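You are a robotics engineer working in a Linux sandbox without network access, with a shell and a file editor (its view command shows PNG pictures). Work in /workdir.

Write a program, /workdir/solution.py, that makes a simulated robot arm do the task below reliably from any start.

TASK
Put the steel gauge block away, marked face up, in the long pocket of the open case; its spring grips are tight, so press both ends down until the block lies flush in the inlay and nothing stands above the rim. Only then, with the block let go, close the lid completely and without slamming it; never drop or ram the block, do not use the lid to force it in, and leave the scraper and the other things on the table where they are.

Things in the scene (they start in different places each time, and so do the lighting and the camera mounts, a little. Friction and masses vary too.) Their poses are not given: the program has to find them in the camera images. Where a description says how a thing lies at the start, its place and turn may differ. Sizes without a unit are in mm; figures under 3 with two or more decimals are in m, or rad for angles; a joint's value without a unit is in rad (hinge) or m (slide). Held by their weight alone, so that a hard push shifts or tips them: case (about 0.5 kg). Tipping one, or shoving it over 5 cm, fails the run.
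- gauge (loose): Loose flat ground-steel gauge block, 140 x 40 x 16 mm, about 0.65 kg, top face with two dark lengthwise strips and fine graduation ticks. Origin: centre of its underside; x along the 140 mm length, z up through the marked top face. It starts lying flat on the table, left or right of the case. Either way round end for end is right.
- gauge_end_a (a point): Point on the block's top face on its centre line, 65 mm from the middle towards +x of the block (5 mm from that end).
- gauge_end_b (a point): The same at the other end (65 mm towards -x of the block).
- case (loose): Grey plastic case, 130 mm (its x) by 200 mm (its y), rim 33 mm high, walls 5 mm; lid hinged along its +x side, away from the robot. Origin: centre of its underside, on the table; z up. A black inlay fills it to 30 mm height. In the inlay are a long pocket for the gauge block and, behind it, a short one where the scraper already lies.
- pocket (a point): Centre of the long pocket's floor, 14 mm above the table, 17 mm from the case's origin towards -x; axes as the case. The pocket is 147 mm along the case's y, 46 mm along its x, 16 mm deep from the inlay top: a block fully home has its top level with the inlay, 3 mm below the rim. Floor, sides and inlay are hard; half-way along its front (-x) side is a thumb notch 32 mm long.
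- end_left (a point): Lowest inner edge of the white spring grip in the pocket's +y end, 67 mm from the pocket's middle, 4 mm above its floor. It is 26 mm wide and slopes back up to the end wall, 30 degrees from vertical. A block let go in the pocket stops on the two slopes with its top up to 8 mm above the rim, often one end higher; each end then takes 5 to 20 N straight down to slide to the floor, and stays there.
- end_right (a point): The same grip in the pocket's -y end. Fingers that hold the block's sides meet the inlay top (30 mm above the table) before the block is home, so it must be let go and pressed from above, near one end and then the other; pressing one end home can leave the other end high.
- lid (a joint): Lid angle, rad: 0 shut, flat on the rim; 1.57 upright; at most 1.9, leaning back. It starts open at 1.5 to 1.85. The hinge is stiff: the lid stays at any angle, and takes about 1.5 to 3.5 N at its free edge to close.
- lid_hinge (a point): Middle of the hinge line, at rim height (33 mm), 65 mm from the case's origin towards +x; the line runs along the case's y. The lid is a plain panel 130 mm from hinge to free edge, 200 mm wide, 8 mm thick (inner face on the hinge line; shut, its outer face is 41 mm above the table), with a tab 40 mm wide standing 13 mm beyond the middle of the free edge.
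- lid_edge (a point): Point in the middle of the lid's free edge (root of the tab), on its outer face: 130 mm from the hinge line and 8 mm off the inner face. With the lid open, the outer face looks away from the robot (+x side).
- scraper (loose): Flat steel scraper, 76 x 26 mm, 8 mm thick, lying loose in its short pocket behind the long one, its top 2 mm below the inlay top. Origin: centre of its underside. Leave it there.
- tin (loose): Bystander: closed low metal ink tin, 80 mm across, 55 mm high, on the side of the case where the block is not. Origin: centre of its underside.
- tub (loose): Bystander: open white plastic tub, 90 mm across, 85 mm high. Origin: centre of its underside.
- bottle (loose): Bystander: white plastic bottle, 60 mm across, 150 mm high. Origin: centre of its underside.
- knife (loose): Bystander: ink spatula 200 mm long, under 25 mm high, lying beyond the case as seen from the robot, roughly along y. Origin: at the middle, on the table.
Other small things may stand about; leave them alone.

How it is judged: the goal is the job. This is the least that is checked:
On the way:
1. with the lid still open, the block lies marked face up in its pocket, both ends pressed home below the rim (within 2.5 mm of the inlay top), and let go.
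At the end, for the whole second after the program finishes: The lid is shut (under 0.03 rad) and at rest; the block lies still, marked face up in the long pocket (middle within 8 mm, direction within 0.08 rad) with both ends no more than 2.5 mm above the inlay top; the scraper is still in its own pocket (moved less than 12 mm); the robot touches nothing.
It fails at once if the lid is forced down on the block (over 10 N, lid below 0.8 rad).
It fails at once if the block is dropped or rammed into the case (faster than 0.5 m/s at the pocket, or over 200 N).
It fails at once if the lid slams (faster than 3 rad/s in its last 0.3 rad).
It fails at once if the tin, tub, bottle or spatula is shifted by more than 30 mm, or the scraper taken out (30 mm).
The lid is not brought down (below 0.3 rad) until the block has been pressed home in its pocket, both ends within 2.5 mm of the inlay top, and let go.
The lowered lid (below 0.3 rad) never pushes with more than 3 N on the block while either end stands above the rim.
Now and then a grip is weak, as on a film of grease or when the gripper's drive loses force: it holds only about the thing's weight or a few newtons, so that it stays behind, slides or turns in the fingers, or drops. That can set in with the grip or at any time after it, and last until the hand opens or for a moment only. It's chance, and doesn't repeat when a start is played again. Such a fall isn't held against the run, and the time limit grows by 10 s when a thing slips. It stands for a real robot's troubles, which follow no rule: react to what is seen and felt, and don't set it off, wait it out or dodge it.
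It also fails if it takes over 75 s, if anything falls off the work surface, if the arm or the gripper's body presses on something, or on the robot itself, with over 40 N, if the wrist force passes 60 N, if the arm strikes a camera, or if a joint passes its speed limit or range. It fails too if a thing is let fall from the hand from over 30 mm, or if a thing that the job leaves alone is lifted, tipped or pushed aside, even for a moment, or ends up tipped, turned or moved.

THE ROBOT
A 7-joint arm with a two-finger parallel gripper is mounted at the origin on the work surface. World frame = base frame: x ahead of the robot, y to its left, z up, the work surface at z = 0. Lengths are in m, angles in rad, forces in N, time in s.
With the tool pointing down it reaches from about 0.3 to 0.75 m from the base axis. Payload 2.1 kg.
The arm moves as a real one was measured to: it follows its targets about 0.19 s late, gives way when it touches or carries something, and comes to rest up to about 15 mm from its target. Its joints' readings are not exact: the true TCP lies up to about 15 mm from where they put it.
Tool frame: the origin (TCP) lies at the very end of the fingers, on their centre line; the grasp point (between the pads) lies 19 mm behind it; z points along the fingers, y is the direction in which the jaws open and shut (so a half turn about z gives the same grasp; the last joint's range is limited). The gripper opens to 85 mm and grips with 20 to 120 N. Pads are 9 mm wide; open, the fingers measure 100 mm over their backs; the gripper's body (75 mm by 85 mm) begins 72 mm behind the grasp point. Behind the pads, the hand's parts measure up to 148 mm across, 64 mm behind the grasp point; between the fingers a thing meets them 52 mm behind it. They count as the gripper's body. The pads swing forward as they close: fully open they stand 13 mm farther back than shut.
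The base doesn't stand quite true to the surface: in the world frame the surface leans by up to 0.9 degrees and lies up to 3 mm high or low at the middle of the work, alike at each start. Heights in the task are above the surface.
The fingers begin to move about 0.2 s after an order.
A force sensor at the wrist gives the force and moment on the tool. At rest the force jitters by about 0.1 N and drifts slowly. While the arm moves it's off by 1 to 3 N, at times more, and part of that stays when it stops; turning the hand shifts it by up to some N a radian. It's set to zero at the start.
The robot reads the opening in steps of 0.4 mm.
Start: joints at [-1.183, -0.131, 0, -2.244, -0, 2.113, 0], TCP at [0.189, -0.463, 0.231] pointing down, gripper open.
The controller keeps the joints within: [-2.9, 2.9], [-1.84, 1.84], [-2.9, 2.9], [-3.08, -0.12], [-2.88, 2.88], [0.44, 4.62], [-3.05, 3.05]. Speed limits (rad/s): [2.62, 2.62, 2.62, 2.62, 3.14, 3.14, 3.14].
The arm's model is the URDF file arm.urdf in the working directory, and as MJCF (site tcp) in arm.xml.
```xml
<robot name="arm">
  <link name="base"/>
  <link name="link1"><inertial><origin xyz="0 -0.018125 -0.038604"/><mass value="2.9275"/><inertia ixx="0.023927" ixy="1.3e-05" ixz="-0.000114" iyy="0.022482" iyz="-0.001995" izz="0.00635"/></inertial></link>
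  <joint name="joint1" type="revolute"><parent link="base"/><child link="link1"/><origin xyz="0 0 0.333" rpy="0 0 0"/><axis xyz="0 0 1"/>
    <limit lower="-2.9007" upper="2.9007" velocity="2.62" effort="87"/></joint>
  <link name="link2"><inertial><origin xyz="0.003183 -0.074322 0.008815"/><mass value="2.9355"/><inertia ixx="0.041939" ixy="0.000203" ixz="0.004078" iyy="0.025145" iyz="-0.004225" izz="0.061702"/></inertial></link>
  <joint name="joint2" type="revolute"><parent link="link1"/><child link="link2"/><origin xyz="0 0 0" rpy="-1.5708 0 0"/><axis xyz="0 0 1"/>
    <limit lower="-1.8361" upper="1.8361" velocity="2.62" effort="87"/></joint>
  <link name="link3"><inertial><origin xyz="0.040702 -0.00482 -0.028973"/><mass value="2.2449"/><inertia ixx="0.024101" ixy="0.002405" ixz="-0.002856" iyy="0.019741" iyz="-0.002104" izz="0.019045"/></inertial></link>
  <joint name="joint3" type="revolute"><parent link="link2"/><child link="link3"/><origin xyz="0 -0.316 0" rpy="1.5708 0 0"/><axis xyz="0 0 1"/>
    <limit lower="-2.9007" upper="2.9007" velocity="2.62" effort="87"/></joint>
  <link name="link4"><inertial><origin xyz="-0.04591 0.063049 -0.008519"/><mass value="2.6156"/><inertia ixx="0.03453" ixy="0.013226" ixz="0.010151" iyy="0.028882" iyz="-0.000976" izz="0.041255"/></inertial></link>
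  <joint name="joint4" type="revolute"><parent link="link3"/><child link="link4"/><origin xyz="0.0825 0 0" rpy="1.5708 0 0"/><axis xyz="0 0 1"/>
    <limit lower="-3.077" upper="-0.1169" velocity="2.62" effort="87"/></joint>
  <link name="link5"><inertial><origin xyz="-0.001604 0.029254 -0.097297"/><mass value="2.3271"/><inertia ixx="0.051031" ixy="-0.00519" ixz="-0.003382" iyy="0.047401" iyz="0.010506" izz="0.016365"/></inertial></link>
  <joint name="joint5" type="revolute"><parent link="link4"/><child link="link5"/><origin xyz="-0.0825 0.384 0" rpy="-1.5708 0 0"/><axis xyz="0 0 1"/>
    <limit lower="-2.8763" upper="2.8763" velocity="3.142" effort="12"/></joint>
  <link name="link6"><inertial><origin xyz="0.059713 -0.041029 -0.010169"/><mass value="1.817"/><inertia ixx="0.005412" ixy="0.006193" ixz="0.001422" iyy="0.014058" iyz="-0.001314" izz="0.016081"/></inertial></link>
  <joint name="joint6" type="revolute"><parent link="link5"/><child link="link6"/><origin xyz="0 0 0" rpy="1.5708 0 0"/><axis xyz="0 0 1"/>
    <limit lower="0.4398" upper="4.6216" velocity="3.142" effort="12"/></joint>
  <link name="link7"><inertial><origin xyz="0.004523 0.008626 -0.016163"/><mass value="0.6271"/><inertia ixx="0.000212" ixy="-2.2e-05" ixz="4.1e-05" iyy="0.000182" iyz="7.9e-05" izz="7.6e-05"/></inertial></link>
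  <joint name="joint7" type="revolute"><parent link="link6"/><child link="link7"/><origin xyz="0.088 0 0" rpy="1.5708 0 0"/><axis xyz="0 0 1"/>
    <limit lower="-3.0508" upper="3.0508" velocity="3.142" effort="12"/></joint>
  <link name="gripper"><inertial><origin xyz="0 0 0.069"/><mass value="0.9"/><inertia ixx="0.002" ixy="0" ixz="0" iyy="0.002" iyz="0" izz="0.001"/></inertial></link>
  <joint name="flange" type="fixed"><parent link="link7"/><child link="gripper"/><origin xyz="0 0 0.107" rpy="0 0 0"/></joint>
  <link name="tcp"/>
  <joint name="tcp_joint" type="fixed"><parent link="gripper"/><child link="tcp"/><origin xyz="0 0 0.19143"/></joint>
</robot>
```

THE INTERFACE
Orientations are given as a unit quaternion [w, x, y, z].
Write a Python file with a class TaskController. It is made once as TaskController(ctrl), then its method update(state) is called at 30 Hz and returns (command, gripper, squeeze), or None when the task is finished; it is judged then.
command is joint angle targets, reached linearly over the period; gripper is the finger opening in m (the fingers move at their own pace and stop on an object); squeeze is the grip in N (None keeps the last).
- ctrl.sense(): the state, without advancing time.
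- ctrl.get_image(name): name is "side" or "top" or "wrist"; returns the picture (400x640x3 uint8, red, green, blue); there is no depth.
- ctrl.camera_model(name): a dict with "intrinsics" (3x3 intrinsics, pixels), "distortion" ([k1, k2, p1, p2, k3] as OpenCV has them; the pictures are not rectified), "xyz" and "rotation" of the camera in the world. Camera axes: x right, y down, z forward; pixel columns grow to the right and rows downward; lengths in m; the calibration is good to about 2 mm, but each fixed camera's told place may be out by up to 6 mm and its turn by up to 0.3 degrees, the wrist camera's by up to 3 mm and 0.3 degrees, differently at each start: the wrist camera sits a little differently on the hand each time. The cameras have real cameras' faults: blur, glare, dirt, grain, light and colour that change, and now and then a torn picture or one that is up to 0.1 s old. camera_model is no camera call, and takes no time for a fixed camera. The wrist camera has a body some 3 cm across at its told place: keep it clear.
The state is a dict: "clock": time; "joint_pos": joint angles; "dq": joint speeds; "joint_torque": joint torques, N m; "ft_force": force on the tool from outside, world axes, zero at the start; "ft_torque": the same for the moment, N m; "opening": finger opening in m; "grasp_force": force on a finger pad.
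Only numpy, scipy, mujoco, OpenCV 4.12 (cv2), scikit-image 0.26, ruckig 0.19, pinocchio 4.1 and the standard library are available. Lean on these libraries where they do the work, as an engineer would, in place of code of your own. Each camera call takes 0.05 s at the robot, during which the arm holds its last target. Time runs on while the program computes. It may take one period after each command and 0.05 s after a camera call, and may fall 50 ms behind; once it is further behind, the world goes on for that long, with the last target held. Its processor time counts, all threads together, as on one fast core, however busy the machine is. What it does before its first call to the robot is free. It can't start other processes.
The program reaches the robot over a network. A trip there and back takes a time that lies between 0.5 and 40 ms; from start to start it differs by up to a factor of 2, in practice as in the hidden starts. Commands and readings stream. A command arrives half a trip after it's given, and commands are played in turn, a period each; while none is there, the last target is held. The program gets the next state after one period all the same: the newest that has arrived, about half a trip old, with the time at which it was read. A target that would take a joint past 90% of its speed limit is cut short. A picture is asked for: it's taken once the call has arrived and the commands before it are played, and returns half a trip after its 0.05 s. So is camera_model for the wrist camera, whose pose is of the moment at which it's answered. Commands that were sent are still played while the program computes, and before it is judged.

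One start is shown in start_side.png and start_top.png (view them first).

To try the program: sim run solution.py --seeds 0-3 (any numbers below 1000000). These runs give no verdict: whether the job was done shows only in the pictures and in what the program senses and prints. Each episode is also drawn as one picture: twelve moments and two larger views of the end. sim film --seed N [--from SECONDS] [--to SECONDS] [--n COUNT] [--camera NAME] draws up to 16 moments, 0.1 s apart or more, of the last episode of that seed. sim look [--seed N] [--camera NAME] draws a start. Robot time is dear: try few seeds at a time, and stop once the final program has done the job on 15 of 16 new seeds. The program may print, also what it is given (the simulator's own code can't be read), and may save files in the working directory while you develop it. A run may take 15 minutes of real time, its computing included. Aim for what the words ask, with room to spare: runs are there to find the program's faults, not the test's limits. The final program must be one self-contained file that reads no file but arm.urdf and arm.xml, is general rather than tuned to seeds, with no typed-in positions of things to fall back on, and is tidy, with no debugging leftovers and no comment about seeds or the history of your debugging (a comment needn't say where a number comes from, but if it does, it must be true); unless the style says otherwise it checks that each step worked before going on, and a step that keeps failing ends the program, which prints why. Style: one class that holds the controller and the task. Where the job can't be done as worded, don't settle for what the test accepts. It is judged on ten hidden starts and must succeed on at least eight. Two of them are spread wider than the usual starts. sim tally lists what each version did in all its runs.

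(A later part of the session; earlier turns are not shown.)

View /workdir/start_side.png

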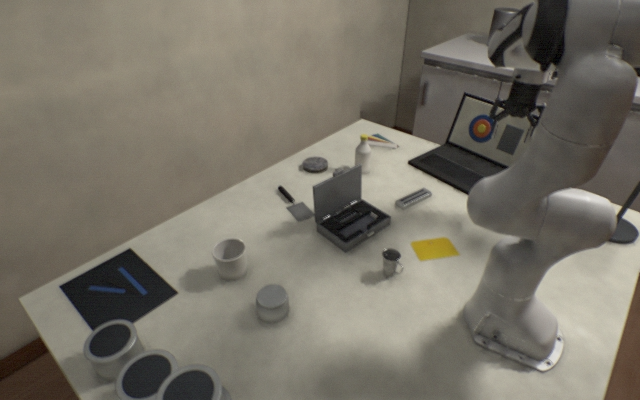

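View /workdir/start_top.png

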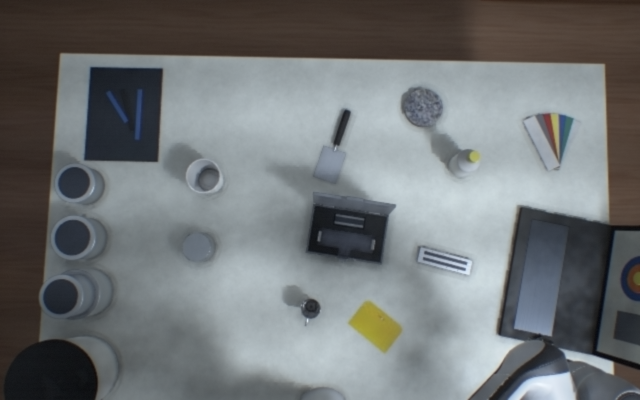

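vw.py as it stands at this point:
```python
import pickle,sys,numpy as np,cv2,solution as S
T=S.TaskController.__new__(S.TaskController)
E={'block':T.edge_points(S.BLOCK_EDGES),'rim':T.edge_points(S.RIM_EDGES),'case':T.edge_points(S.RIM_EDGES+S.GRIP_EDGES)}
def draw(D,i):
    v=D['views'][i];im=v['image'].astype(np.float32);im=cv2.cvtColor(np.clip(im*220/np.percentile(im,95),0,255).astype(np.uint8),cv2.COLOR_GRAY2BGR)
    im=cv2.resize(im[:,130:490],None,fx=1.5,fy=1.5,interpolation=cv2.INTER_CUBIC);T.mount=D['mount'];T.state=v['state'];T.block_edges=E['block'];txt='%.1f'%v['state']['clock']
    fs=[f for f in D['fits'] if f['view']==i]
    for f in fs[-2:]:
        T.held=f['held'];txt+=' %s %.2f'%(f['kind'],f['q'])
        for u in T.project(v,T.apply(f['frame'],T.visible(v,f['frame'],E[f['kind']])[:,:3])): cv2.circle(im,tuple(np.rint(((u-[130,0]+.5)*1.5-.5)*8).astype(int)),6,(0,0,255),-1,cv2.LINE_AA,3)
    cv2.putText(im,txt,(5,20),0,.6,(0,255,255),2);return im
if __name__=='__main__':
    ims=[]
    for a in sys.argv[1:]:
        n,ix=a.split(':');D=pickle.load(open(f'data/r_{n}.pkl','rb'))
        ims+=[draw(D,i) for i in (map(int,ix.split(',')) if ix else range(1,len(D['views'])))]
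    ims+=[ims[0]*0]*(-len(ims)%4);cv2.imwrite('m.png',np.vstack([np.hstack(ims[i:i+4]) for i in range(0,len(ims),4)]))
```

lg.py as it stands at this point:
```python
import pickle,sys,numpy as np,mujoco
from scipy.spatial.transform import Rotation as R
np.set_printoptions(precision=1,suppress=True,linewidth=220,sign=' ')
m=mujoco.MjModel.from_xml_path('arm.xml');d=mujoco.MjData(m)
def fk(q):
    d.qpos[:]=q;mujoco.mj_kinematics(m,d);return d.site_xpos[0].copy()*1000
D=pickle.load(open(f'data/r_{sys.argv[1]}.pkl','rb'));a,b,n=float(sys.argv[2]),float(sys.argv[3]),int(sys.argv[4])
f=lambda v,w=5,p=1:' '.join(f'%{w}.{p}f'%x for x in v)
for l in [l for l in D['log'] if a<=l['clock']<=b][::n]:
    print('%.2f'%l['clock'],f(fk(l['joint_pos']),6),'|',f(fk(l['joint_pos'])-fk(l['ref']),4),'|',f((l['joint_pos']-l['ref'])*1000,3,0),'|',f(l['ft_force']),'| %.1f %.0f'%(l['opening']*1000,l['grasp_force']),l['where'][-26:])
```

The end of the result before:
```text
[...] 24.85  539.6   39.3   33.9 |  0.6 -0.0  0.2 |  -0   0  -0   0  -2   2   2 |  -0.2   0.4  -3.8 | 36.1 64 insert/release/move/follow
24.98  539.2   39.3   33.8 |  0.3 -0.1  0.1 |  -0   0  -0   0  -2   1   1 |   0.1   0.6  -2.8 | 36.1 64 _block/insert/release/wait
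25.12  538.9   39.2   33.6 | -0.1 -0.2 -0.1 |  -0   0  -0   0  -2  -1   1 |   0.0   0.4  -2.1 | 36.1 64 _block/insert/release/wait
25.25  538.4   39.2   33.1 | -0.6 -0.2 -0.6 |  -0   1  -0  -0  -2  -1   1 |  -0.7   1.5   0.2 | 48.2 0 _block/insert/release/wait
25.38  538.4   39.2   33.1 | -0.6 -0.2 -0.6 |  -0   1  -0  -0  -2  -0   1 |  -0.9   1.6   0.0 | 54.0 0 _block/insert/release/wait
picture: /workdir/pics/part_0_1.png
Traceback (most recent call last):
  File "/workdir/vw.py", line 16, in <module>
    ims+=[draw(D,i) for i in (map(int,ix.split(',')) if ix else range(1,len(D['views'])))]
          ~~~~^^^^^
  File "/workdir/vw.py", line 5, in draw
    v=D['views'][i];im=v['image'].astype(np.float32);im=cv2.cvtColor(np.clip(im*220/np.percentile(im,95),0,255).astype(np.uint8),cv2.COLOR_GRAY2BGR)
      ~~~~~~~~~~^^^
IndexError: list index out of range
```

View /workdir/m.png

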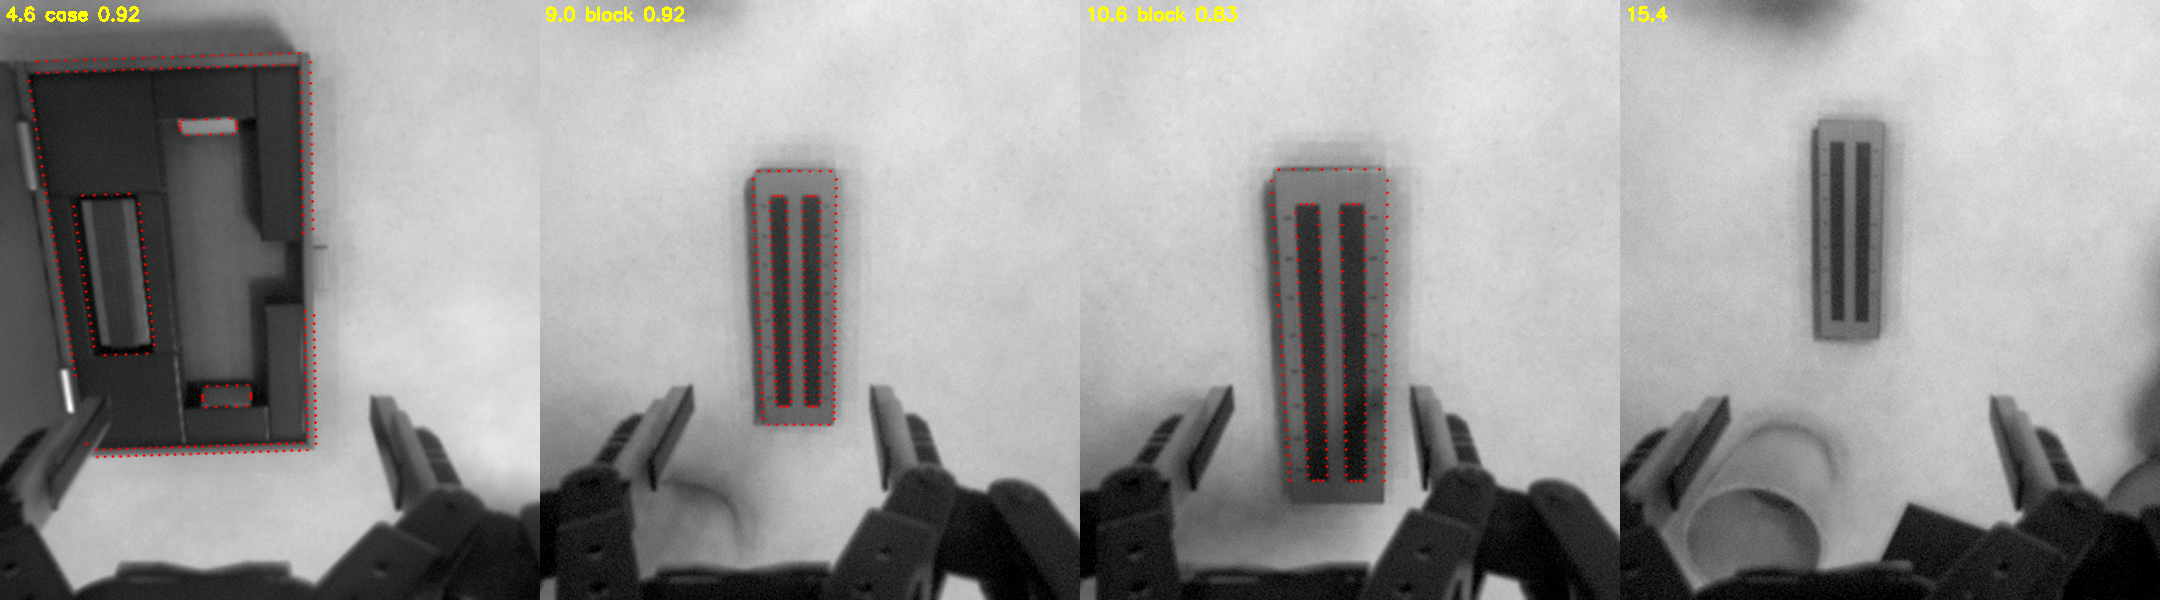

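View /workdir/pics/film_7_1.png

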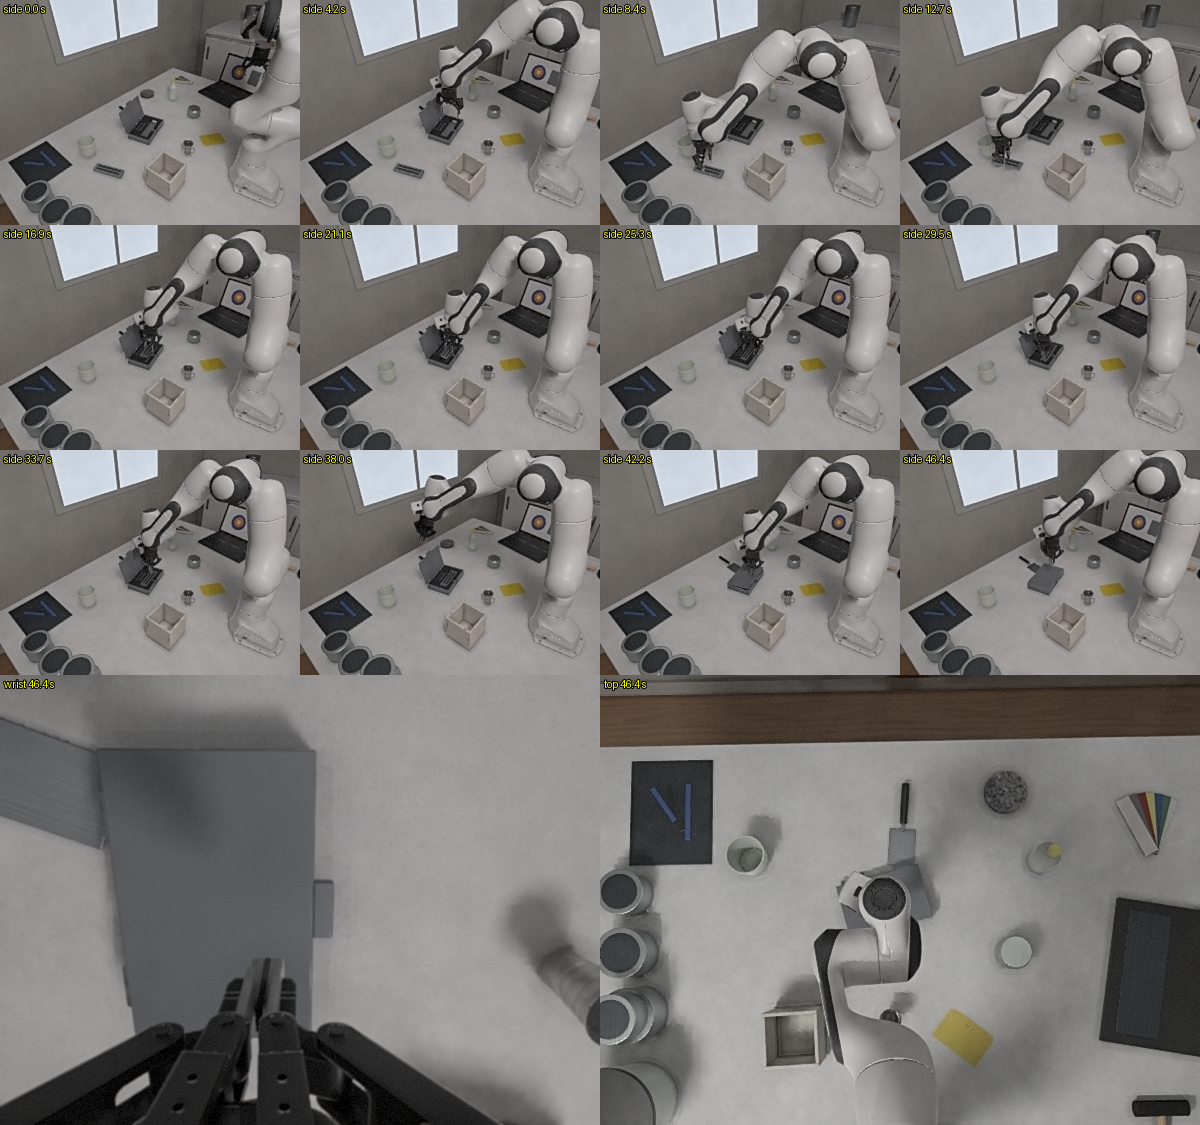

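```bash
cd /workdir; python vw.py 4178_19:4,5,6,7,8,10,17,18 2>/dev/null || python vw.py 4178_19:4,5,6,7,8,10,-2,-1;  python lg.py 4178_19 31.5 33.4 1; python lg.py 4178_19 38.5 45 4
```

View /workdir/m.png

View /workdir/pics/part_0_1.png

```text
31.50  555.5  -19.2   46.8 | -0.2 -0.2  0.3 |  -0  -1  -0   0  -2  -2  -1 |  -1.1   1.3   0.7 | 0.0 0 press_home/touch/touch
31.53  555.5  -19.2   46.2 | -0.2 -0.2  0.6 |  -0  -1  -0   0  -2  -3  -1 |  -0.8   1.4   0.1 | 0.0 0 press_home/touch/touch
31.57  555.5  -19.2   45.5 | -0.2 -0.2  0.7 |  -0  -1  -0   0  -2  -3  -1 |  -0.8   1.4   0.2 | 0.0 0 press_home/touch/touch
31.60  555.5  -19.2   44.7 | -0.1 -0.2  0.7 |  -0  -1  -0   1  -2  -3  -1 |  -0.9   1.3  -0.0 | 0.0 0 press_home/touch/touch
31.63  555.6  -19.2   43.9 | -0.1 -0.2  0.7 |  -0  -1  -0   1  -2  -3  -1 |  -0.6   1.5   0.0 | 0.0 0 press_home/touch/touch
31.67  555.6  -19.2   43.0 | -0.1 -0.2  0.7 |  -0  -1  -0   1  -2  -3  -1 |  -0.7   1.2  -0.2 | 0.0 0 press_home/touch/touch
31.70  555.7  -19.2   42.1 | -0.0 -0.2  0.6 |  -0  -1  -0   1  -2  -2  -1 |  -1.2   1.2   0.2 | 0.0 0 press_home/touch/touch
31.73  555.7  -19.2   41.1 | -0.0 -0.2  0.5 |  -0  -1  -0   1  -2  -2  -1 |  -1.3   1.3   0.5 | 0.0 0 press_home/touch/touch
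31.77  555.7  -19.2   40.2 |  0.0 -0.2  0.4 |  -0  -1  -0   1  -2  -2  -1 |  -1.0   0.9   2.6 | -0.0 1 press_home/touch/touch
31.80  555.9  -19.2   39.5 |  0.2 -0.2  0.6 |  -0  -1  -0   1  -2  -1  -1 |  -1.4   0.9   3.1 | -0.0 2 press_home/touch/touch
31.83  556.1  -19.2   39.2 |  0.4 -0.2 -0.0 |  -0   1  -0   1  -2   1  -1 |  -1.5   1.2   3.3 | -0.0 2 press_home/press/press
31.87  556.1  -19.2   38.9 |  0.5 -0.2 -0.0 |  -0   1  -0   1  -2   1  -1 |  -1.7   1.2   3.7 | -0.0 2 press_home/press/press
31.90  556.2  -19.2   38.8 |  0.5 -0.2 -0.0 |  -0   1  -0   1  -2   1  -1 |  -1.7   1.1   3.2 | -0.0 2 press_home/press/press
31.93  556.2  -19.2   38.7 |  0.5 -0.2 -0.0 |  -0   1  -0   1  -2   1  -1 |  -1.0   1.3   2.9 | -0.0 2 press_home/press/press
31.97  556.1  -19.2   38.6 |  0.5 -0.2 -0.0 |  -0   1  -0   1  -2   1  -1 |  -0.8   1.5   3.2 | -0.0 1 press_home/press/press
32.00  556.0  -19.2   38.5 |  0.3 -0.2 -0.0 |  -0   0  -0   0  -2   1  -1 |  -0.2   1.4   3.7 | 0.0 2 press_home/press/press
32.03  555.9  -19.2   38.4 |  0.2 -0.2 -0.0 |  -0   0  -0   0  -1   1  -1 |   0.3   1.6   3.4 | 0.0 2 press_home/press/press
32.07  555.6  -19.2   38.2 | -0.1 -0.2 -0.0 |  -0  -0  -0  -0  -1   0  -1 |   0.9   1.7   2.8 | 0.0 1 press_home/press/press
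32.10  555.1  -19.1   37.9 | -0.6 -0.2 -0.0 |  -0  -1  -0  -1  -1  -1  -1 |   0.7   1.6   3.0 | 0.0 1 press_home/press/press
32.13  554.5  -19.1   37.2 | -1.2 -0.1 -0.0 |  -0  -2  -0  -2  -1  -2  -1 |   0.6   1.3   3.4 | 0.0 2 press_home/press/press
32.17  553.8  -19.1   36.3 | -1.9 -0.1 -0.0 |  -0  -2  -0  -2  -1  -4  -1 |   0.5   1.3   4.0 | 0.0 2 press_home/press/press
32.20  553.1  -19.0   35.0 | -2.6 -0.1 -0.0 |  -0  -3  -0  -3  -1  -7  -1 |   1.0   1.2   4.4 | 0.0 2 press_home/press/press
32.23  552.1  -19.0   33.2 | -3.5 -0.0 -0.0 |  -0  -3  -0  -3  -1 -10  -1 |  -1.4   1.1   1.5 | 0.0 0 press_home/press/press
32.27  550.7  -19.0   30.5 | -5.0 -0.0 -0.0 |  -0  -5  -0  -3  -1 -16  -1 |  -5.8   1.3  41.1 | 0.0 28 press_home/press/press
32.30  551.7  -19.0   30.7 | -4.0 -0.0  0.0 |  -0  -3  -0  -1  -1 -14  -1 |  -0.6   1.8   7.6 | 0.0 2 press_home/press/press
32.33  551.9  -19.0   30.5 | -3.7 -0.0 -0.0 |  -0  -3  -0  -1  -1 -14  -1 |  -4.2   2.0  24.0 | -0.0 12 press_home/press/press
32.37  552.0  -19.0   30.5 | -3.7 -0.0  0.0 |  -0  -3  -0  -1  -1 -14  -1 |  -4.6   2.2  21.3 | -0.0 11 press_home/press/press
32.40  552.0  -19.0   30.5 | -3.7 -0.0 -0.0 |  -0  -3  -0  -1  -1 -14  -1 |  -4.9   2.1  22.9 | -0.0 11 press_home/press/press
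32.43  551.9  -19.0   30.4 | -3.8 -0.0 -0.0 |  -0  -3  -0  -1  -1 -14  -1 |  -5.2   2.2  24.6 | -0.0 12 press_home/press/press
32.47  551.9  -19.0   30.4 | -3.8 -0.0 -0.0 |  -0  -3  -0  -1  -1 -14  -1 |  -5.3   2.2  26.0 | -0.0 13 press_home/press/press
32.50  551.8  -19.0   30.4 | -3.8 -0.0 -0.0 |  -0  -3  -0  -1  -1 -14  -1 |  -5.1   2.1  27.1 | -0.0 13 press_home/press/press
32.53  551.8  -19.0   30.3 | -3.9 -0.0 -0.0 |  -0  -3  -0  -1  -1 -14  -1 |  -5.1   2.1  28.4 | -0.0 14 press_home/press/press
32.57  551.8  -19.0   30.3 | -3.9 -0.0 -0.0 |  -0  -3  -0  -1  -1 -14  -1 |  -5.1   2.0  29.7 | -0.0 15 press_home/press/press
32.60  551.7  -19.0   30.2 | -4.0 -0.0 -0.0 |  -0  -3  -0  -1  -1 -14  -1 |  -5.2   2.0  31.0 | -0.0 15 press_home/press/press
32.63  551.7  -19.0   30.2 | -4.0 -0.0 -0.0 |  -0  -3  -0  -1  -1 -14  -1 |  -5.3   2.0  32.5 | -0.0 16 press_home/press/press
32.67  551.7  -19.0   30.1 | -4.0 -0.0 -0.0 |  -0  -3  -0  -1  -1 -14  -1 |  -5.2   2.0  33.1 | -0.0 16 press_home/press/press
32.70  551.7  -19.0   30.1 | -4.0 -0.0 -0.0 |  -0  -3  -0  -1  -1 -14  -1 |  -5.3   2.0  33.1 | -0.0 16 press_home/press/press
32.73  551.7  -19.0   30.1 | -4.0 -0.0  0.0 |  -0  -3  -0  -1  -1 -14  -1 |  -5.3   1.9  33.0 | -0.0 16 press_home/press/press
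32.77  551.7  -19.0   30.1 | -4.0 -0.0 -0.0 |  -0  -3  -0  -1  -1 -14  -1 |  -5.4   2.1  33.0 | -0.0 16 press_home/press/press
32.80  551.7  -19.0   30.1 | -4.0 -0.0 -0.0 |  -0  -3  -0  -1  -1 -14  -1 |  -5.3   2.0  33.1 | -0.0 16 press_home/press/press
32.83  551.7  -19.0   30.1 | -4.0 -0.0  0.0 |  -0  -3  -0  -1  -1 -14  -1 |  -5.3   2.0  33.0 | -0.0 16 press_home/press/press
32.87  551.7  -19.0   30.2 | -4.0 -0.0  0.0 |  -0  -3  -0  -1  -1 -14  -1 |  -5.2   2.1  33.0 | -0.0 16 press_home/press/press
32.90  551.7  -19.0   30.1 | -4.0 -0.0 -0.0 |  -0  -3  -0  -1  -1 -14  -1 |  -5.3   2.1  32.9 | -0.0 16 press_home/press/press
32.93  551.7  -19.0   30.2 | -4.0 -0.0  0.0 |  -0  -3  -0  -1  -1 -14  -1 |  -5.3   2.0  33.1 | -0.0 16 press_home/press/press
32.97  551.8  -19.0   30.3 | -3.8 -0.0  0.0 |  -0  -3  -0  -1  -1 -14  -1 |  -5.4   2.0  28.3 | -0.0 14 press_home/press/press
33.00  552.0  -19.0   30.5 | -3.7 -0.0  0.0 |  -0  -3  -0  -1  -1 -14  -1 |  -5.4   2.1  23.7 | -0.0 12 press_home/press/press
33.03  552.1  -19.0   30.7 | -3.6 -0.0  0.2 |  -0  -3  -0  -1  -1 -14  -1 |  -5.2   2.1  18.3 | -0.0 9 press_home/move/follow
33.07  552.3  -19.0   30.8 | -3.4 -0.0  0.4 |  -0  -3  -0  -1  -1 -14  -1 |  -5.1   2.3  13.4 | -0.0 7 press_home/move/follow
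33.10  552.5  -19.0   31.0 | -3.2 -0.0  0.5 |  -0  -3  -0  -0  -1 -14  -1 |  -5.0   2.1   8.2 | -0.0 4 press_home/move/follow
33.13  552.8  -19.0   31.2 | -2.9 -0.1  0.7 |  -0  -4  -0  -0  -1 -13  -1 |  -2.5   1.4   1.8 | -0.0 1 press_home/move/follow
33.17  553.7  -19.1   31.4 | -2.0 -0.1  0.8 |  -0  -3  -0  -0  -1 -10  -1 |  -1.3   1.5  -0.2 | -0.0 0 press_home/move/follow
33.20  554.8  -19.1   32.0 | -0.9 -0.1  0.6 |  -0  -2  -0  -0  -1  -5  -1 |  -0.6   1.3  -0.6 | 0.0 0 press_home/move/follow
33.23  555.6  -19.1   33.2 | -0.1 -0.2  0.1 |  -0  -0  -0  -0  -1  -0  -1 |  -1.2   1.0  -0.6 | 0.0 0 press_home/move/follow
33.27  556.5  -19.2   35.0 |  0.8 -0.2 -0.4 |  -0   1  -0  -0  -1   5  -1 |   0.3   1.3   0.1 | 0.0 0 press_home/move/follow
33.30  557.0  -19.2   37.2 |  1.3 -0.2 -0.9 |  -0   3  -0  -0  -1   8  -1 |  -0.2   1.2   0.6 | 0.0 0 press_home/move/follow
33.33  556.9  -19.2   39.1 |  1.3 -0.2 -1.3 |  -0   3  -0  -0  -1   8  -1 |  -0.6   1.0   1.0 | 0.0 0 press_home/move/follow
33.37  556.7  -19.2   40.6 |  1.0 -0.2 -1.4 |  -0   4  -0  -0  -1   7  -1 |  -0.9   1.4   0.8 | 0.0 0 press_home/move/follow
33.40  556.3  -19.2   41.5 |  0.7 -0.2 -1.4 |  -0   3  -0  -0  -1   6  -1 |  -1.0   1.2   0.4 | 0.0 0 press_home/move/follow
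38.50  700.2   77.4  189.7 |  0.7 -0.3  2.2 |  -1  -2  -0   3  -1  -4   1 |  -0.4   1.5   0.2 | 0.0 0 hut_lid/travel/move/follow
38.63  700.3   77.8  164.2 |  0.8  0.1  1.0 |   0   0  -0   2  -0  -1   1 |  -0.6   1.8  -1.7 | 0.0 0 hut_lid/travel/move/follow
38.77  699.8   77.7  152.6 |  0.3  0.1 -1.0 |   0   2  -0   1   0   2  -0 |  -1.0   1.1  -0.7 | 0.0 0 shut_lid/follow
38.90  699.6   77.7  152.6 |  0.2  0.0 -0.8 |   0   2  -0   0   0   2  -0 |  -1.2   1.5  -0.3 | 0.0 0 shut_lid/follow
39.03  699.6   77.7  153.6 |  0.7  0.2  0.1 |   0   1  -0   1  -0   1   0 |  -1.0   1.5   0.1 | 0.0 0 shut_lid/follow
39.17  697.7   77.5  154.1 |  0.3  0.4  0.2 |   1   0  -0   1  -1   0   1 |  -1.0   1.5  -0.0 | 0.0 0 shut_lid/follow
39.30  693.8   76.9  154.5 | -0.2  0.6 -0.2 |   1   0  -0   1  -1  -2   2 |  -1.2   1.6   0.1 | 0.0 0 shut_lid/follow
39.43  688.8   75.1  155.5 |  0.1  0.3 -0.2 |   0   1  -0   1   1  -1   0 |  -0.8   1.6  -0.1 | 0.0 0 shut_lid/follow
39.57  681.5   72.6  156.7 |  0.4 -0.2 -0.2 |  -0   2  -0   2   0  -1  -0 |  -0.9   1.2  -0.2 | 0.0 0 shut_lid/follow
39.70  672.6   70.2  158.2 |  1.1 -0.1  0.2 |  -0   2  -0   3   0   1  -0 |   0.7   2.2  -0.1 | -0.0 1 shut_lid/follow
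39.83  663.7   68.0  160.8 |  3.8  0.7  1.9 |   1   4  -0   7   0   6   1 |   0.7   2.2   0.8 | -0.0 1 shut_lid/follow
39.97  652.0   65.0  163.1 |  5.0  1.1  3.7 |   1   3  -0  10   1   4   1 |   1.2   1.8   1.5 | -0.0 1 shut_lid/follow
40.10  637.5   61.2  164.5 |  4.6  1.0  4.8 |   1   1  -0  10   1   1   1 |  -0.1   1.9   2.4 | -0.0 1 shut_lid/follow
40.23  621.5   57.1  164.0 |  3.8  0.9  5.4 |   1  -3  -0   7   1   0   0 |   0.5   3.1   3.4 | -0.0 1 shut_lid/follow
40.37  604.0   52.6  159.5 |  2.0  0.6  3.9 |   1  -5  -0   2   5   1  -1 |  -0.0   1.1   2.1 | -0.0 1 shut_lid/follow
40.50  587.4   48.4  153.1 |  1.0  0.5  2.8 |   0  -5  -0  -0   6   1  -2 |  -0.1   1.4   1.9 | -0.0 1 shut_lid/follow
40.63  572.1   44.4  144.3 |  0.3  0.4  1.6 |   0  -4  -0  -1   7   1  -5 |  -1.3   0.7   1.8 | -0.0 1 shut_lid/follow
40.77  558.4   40.8  132.9 | -0.1  0.4 -0.3 |   0   0  -0  -1   8   1  -6 |  -0.6   2.1   1.9 | -0.0 1 shut_lid/follow
40.90  546.3   37.6  121.1 | -0.8  0.2 -1.3 |  -0   2  -0  -1   6  -1  -4 |  -1.0   2.1   2.0 | -0.0 1 shut_lid/follow
41.03  536.7   35.0  109.7 | -1.2  0.2 -1.3 |   0   2  -0  -0   3  -2  -2 |  -0.0   1.7   1.5 | -0.0 0 shut_lid/follow
41.17  529.4   33.2   98.6 | -1.4  0.3 -1.0 |   1   1  -0  -0   1  -4  -1 |  -0.5   1.2   1.2 | 0.0 0 shut_lid/follow
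41.30  524.2   31.8   87.8 | -1.4  0.4 -1.0 |   1   0  -0  -2   1  -1  -1 |  -0.7   1.7   1.6 | 0.0 0 shut_lid/follow
41.43  520.3   30.7   77.8 | -1.7  0.3 -1.3 |   1  -0  -0  -3   1   1  -1 |  -1.5   1.5   1.5 | 0.0 0 shut_lid/follow
41.57  517.7   30.1   69.4 | -2.0  0.3 -1.4 |   1   0  -0  -3   0   0  -1 |  -1.3   1.0   1.5 | 0.0 0 shut_lid/follow
41.70  516.3   29.6   63.0 | -2.0  0.3 -1.3 |   1   0  -0  -3   0  -2  -0 |  -1.5   1.9   0.9 | 0.0 0 shut_lid/follow
41.83  515.6   29.3   58.5 | -2.0  0.2 -1.0 |   1   0  -0  -1   0  -3  -1 |  -1.2   1.3   0.6 | 0.0 0 shut_lid/follow
41.97  515.4   29.2   55.5 | -1.8  0.2 -0.8 |   0   0  -0  -1   1  -4  -2 |  -1.2   1.3   0.9 | 0.0 0 shut_lid/follow
42.10  515.4   29.1   53.7 | -1.6  0.2 -0.8 |   0   0  -0  -1   1  -3  -1 |  -1.3   1.4   0.8 | 0.0 0 shut_lid/follow
42.23  515.4   29.1   53.1 | -1.5  0.2 -0.7 |   0  -0  -0  -1   1  -3  -1 |  -1.0   1.3   0.6 | 0.0 0 shut_lid/follow
42.37  516.0   29.1   53.3 | -1.0  0.2 -0.4 |   0  -0  -0  -1   1  -1  -1 |  -0.8   1.4   0.4 | 0.0 0 shut_lid/touch/touch/wait
42.50  516.0   29.1   53.3 | -0.9  0.2 -0.4 |   0  -0  -0  -1   1  -1  -1 |  -0.8   1.3   0.4 | 0.0 0 shut_lid/touch/touch
42.63  515.9   29.1   51.4 | -1.0  0.2 -0.3 |   0  -1  -0  -1   1  -2  -1 |  -1.4   1.0   1.0 | 0.0 0 shut_lid/touch/touch
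42.77  516.0   29.1   48.6 | -1.0  0.2 -0.4 |   0  -0  -0  -1   1  -2  -1 |  -1.4   1.1   0.7 | 0.0 0 shut_lid/touch/touch
42.90  516.2   29.1   46.0 | -0.8  0.2 -0.4 |   0   0  -0  -0   1  -1  -1 |  -1.4   1.4   0.5 | 0.0 0 shut_lid/touch/touch
43.03  516.3   29.1   43.3 | -0.6  0.2 -0.4 |   0   0  -0  -0   1  -1  -1 |  -1.2   1.1   1.0 | 0.0 0 shut_lid/touch/touch
43.17  516.5   29.1   42.7 | -0.4  0.2  1.6 |   0  -4  -0  -0   1  -5  -1 |  -3.2   1.5   5.3 | -0.0 3 shut_lid/touch/touch
43.30  516.5   29.1   42.6 | -0.4  0.2  4.3 |   0 -10  -0   0   1 -12  -1 |  -3.5   1.5   6.4 | -0.0 3 shut_lid/touch/touch
43.43  516.6   29.1   42.6 | -0.4  0.2 -0.0 |   0  -0  -0  -0   1  -1  -1 |  -4.8   1.4   9.1 | -0.0 4 shut_lid/press/press
43.57  516.5   29.1   42.6 | -0.4  0.2 -0.0 |   0  -0  -0  -0   1  -1  -1 |  -4.8   1.4   9.1 | -0.0 4 shut_lid/press/press
43.70  516.4   29.1   42.5 | -0.6  0.2 -0.0 |   0  -1  -0  -0   1  -2  -1 |  -3.2   1.5  11.1 | -0.0 5 shut_lid/press/press
43.83  516.3   29.1   42.3 | -0.7  0.2 -0.0 |   0  -1  -0  -1   1  -2  -1 |  -3.1   1.6  14.0 | 0.0 7 shut_lid/press/press
43.97  516.3   29.1   42.3 | -0.7  0.2  0.0 |   0  -1  -0  -1   1  -2  -1 |  -3.2   1.5  14.2 | -0.0 7 shut_lid/press/press
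44.10  516.3   29.1   42.3 | -0.7  0.2 -0.0 |   0  -1  -0  -1   1  -2  -1 |  -3.2   1.5  14.1 | -0.0 7 shut_lid/press/press
44.23  516.5   29.1   42.6 | -0.4  0.2  0.2 |   0  -1  -0  -0   1  -2  -1 |  -3.8   1.5   7.0 | -0.0 3 shut_lid/move/follow
44.37  517.2   29.2   44.3 |  0.3  0.3 -0.3 |   0   1  -0  -0   1   2  -1 |  -0.9   1.4  -1.0 | 0.0 0 shut_lid/move/follow
44.50  517.3   29.1   58.3 |  0.4  0.2 -3.0 |   0   7  -0  -1   1   9  -0 |  -0.7   2.1  -1.3 | 0.0 0 shut_lid/move/follow
44.63  517.4   29.0   85.7 |  0.5  0.1 -3.9 |   0  10  -0   1   0   8   0 |  -0.4   2.0   0.9 | 0.0 0 shut_lid/move/follow
44.77  517.8   29.0  110.8 |  0.9  0.1 -2.0 |   0   7  -0   3  -0   2   0 |  -0.7   1.5   1.2 | 0.0 0 shut_lid/move/follow
44.90  517.6   29.0  120.2 |  0.7  0.1  0.3 |   0   1  -0   2  -0  -1   0 |  -0.8   1.2   0.9 | 0.0 0 shut_lid/settle
```

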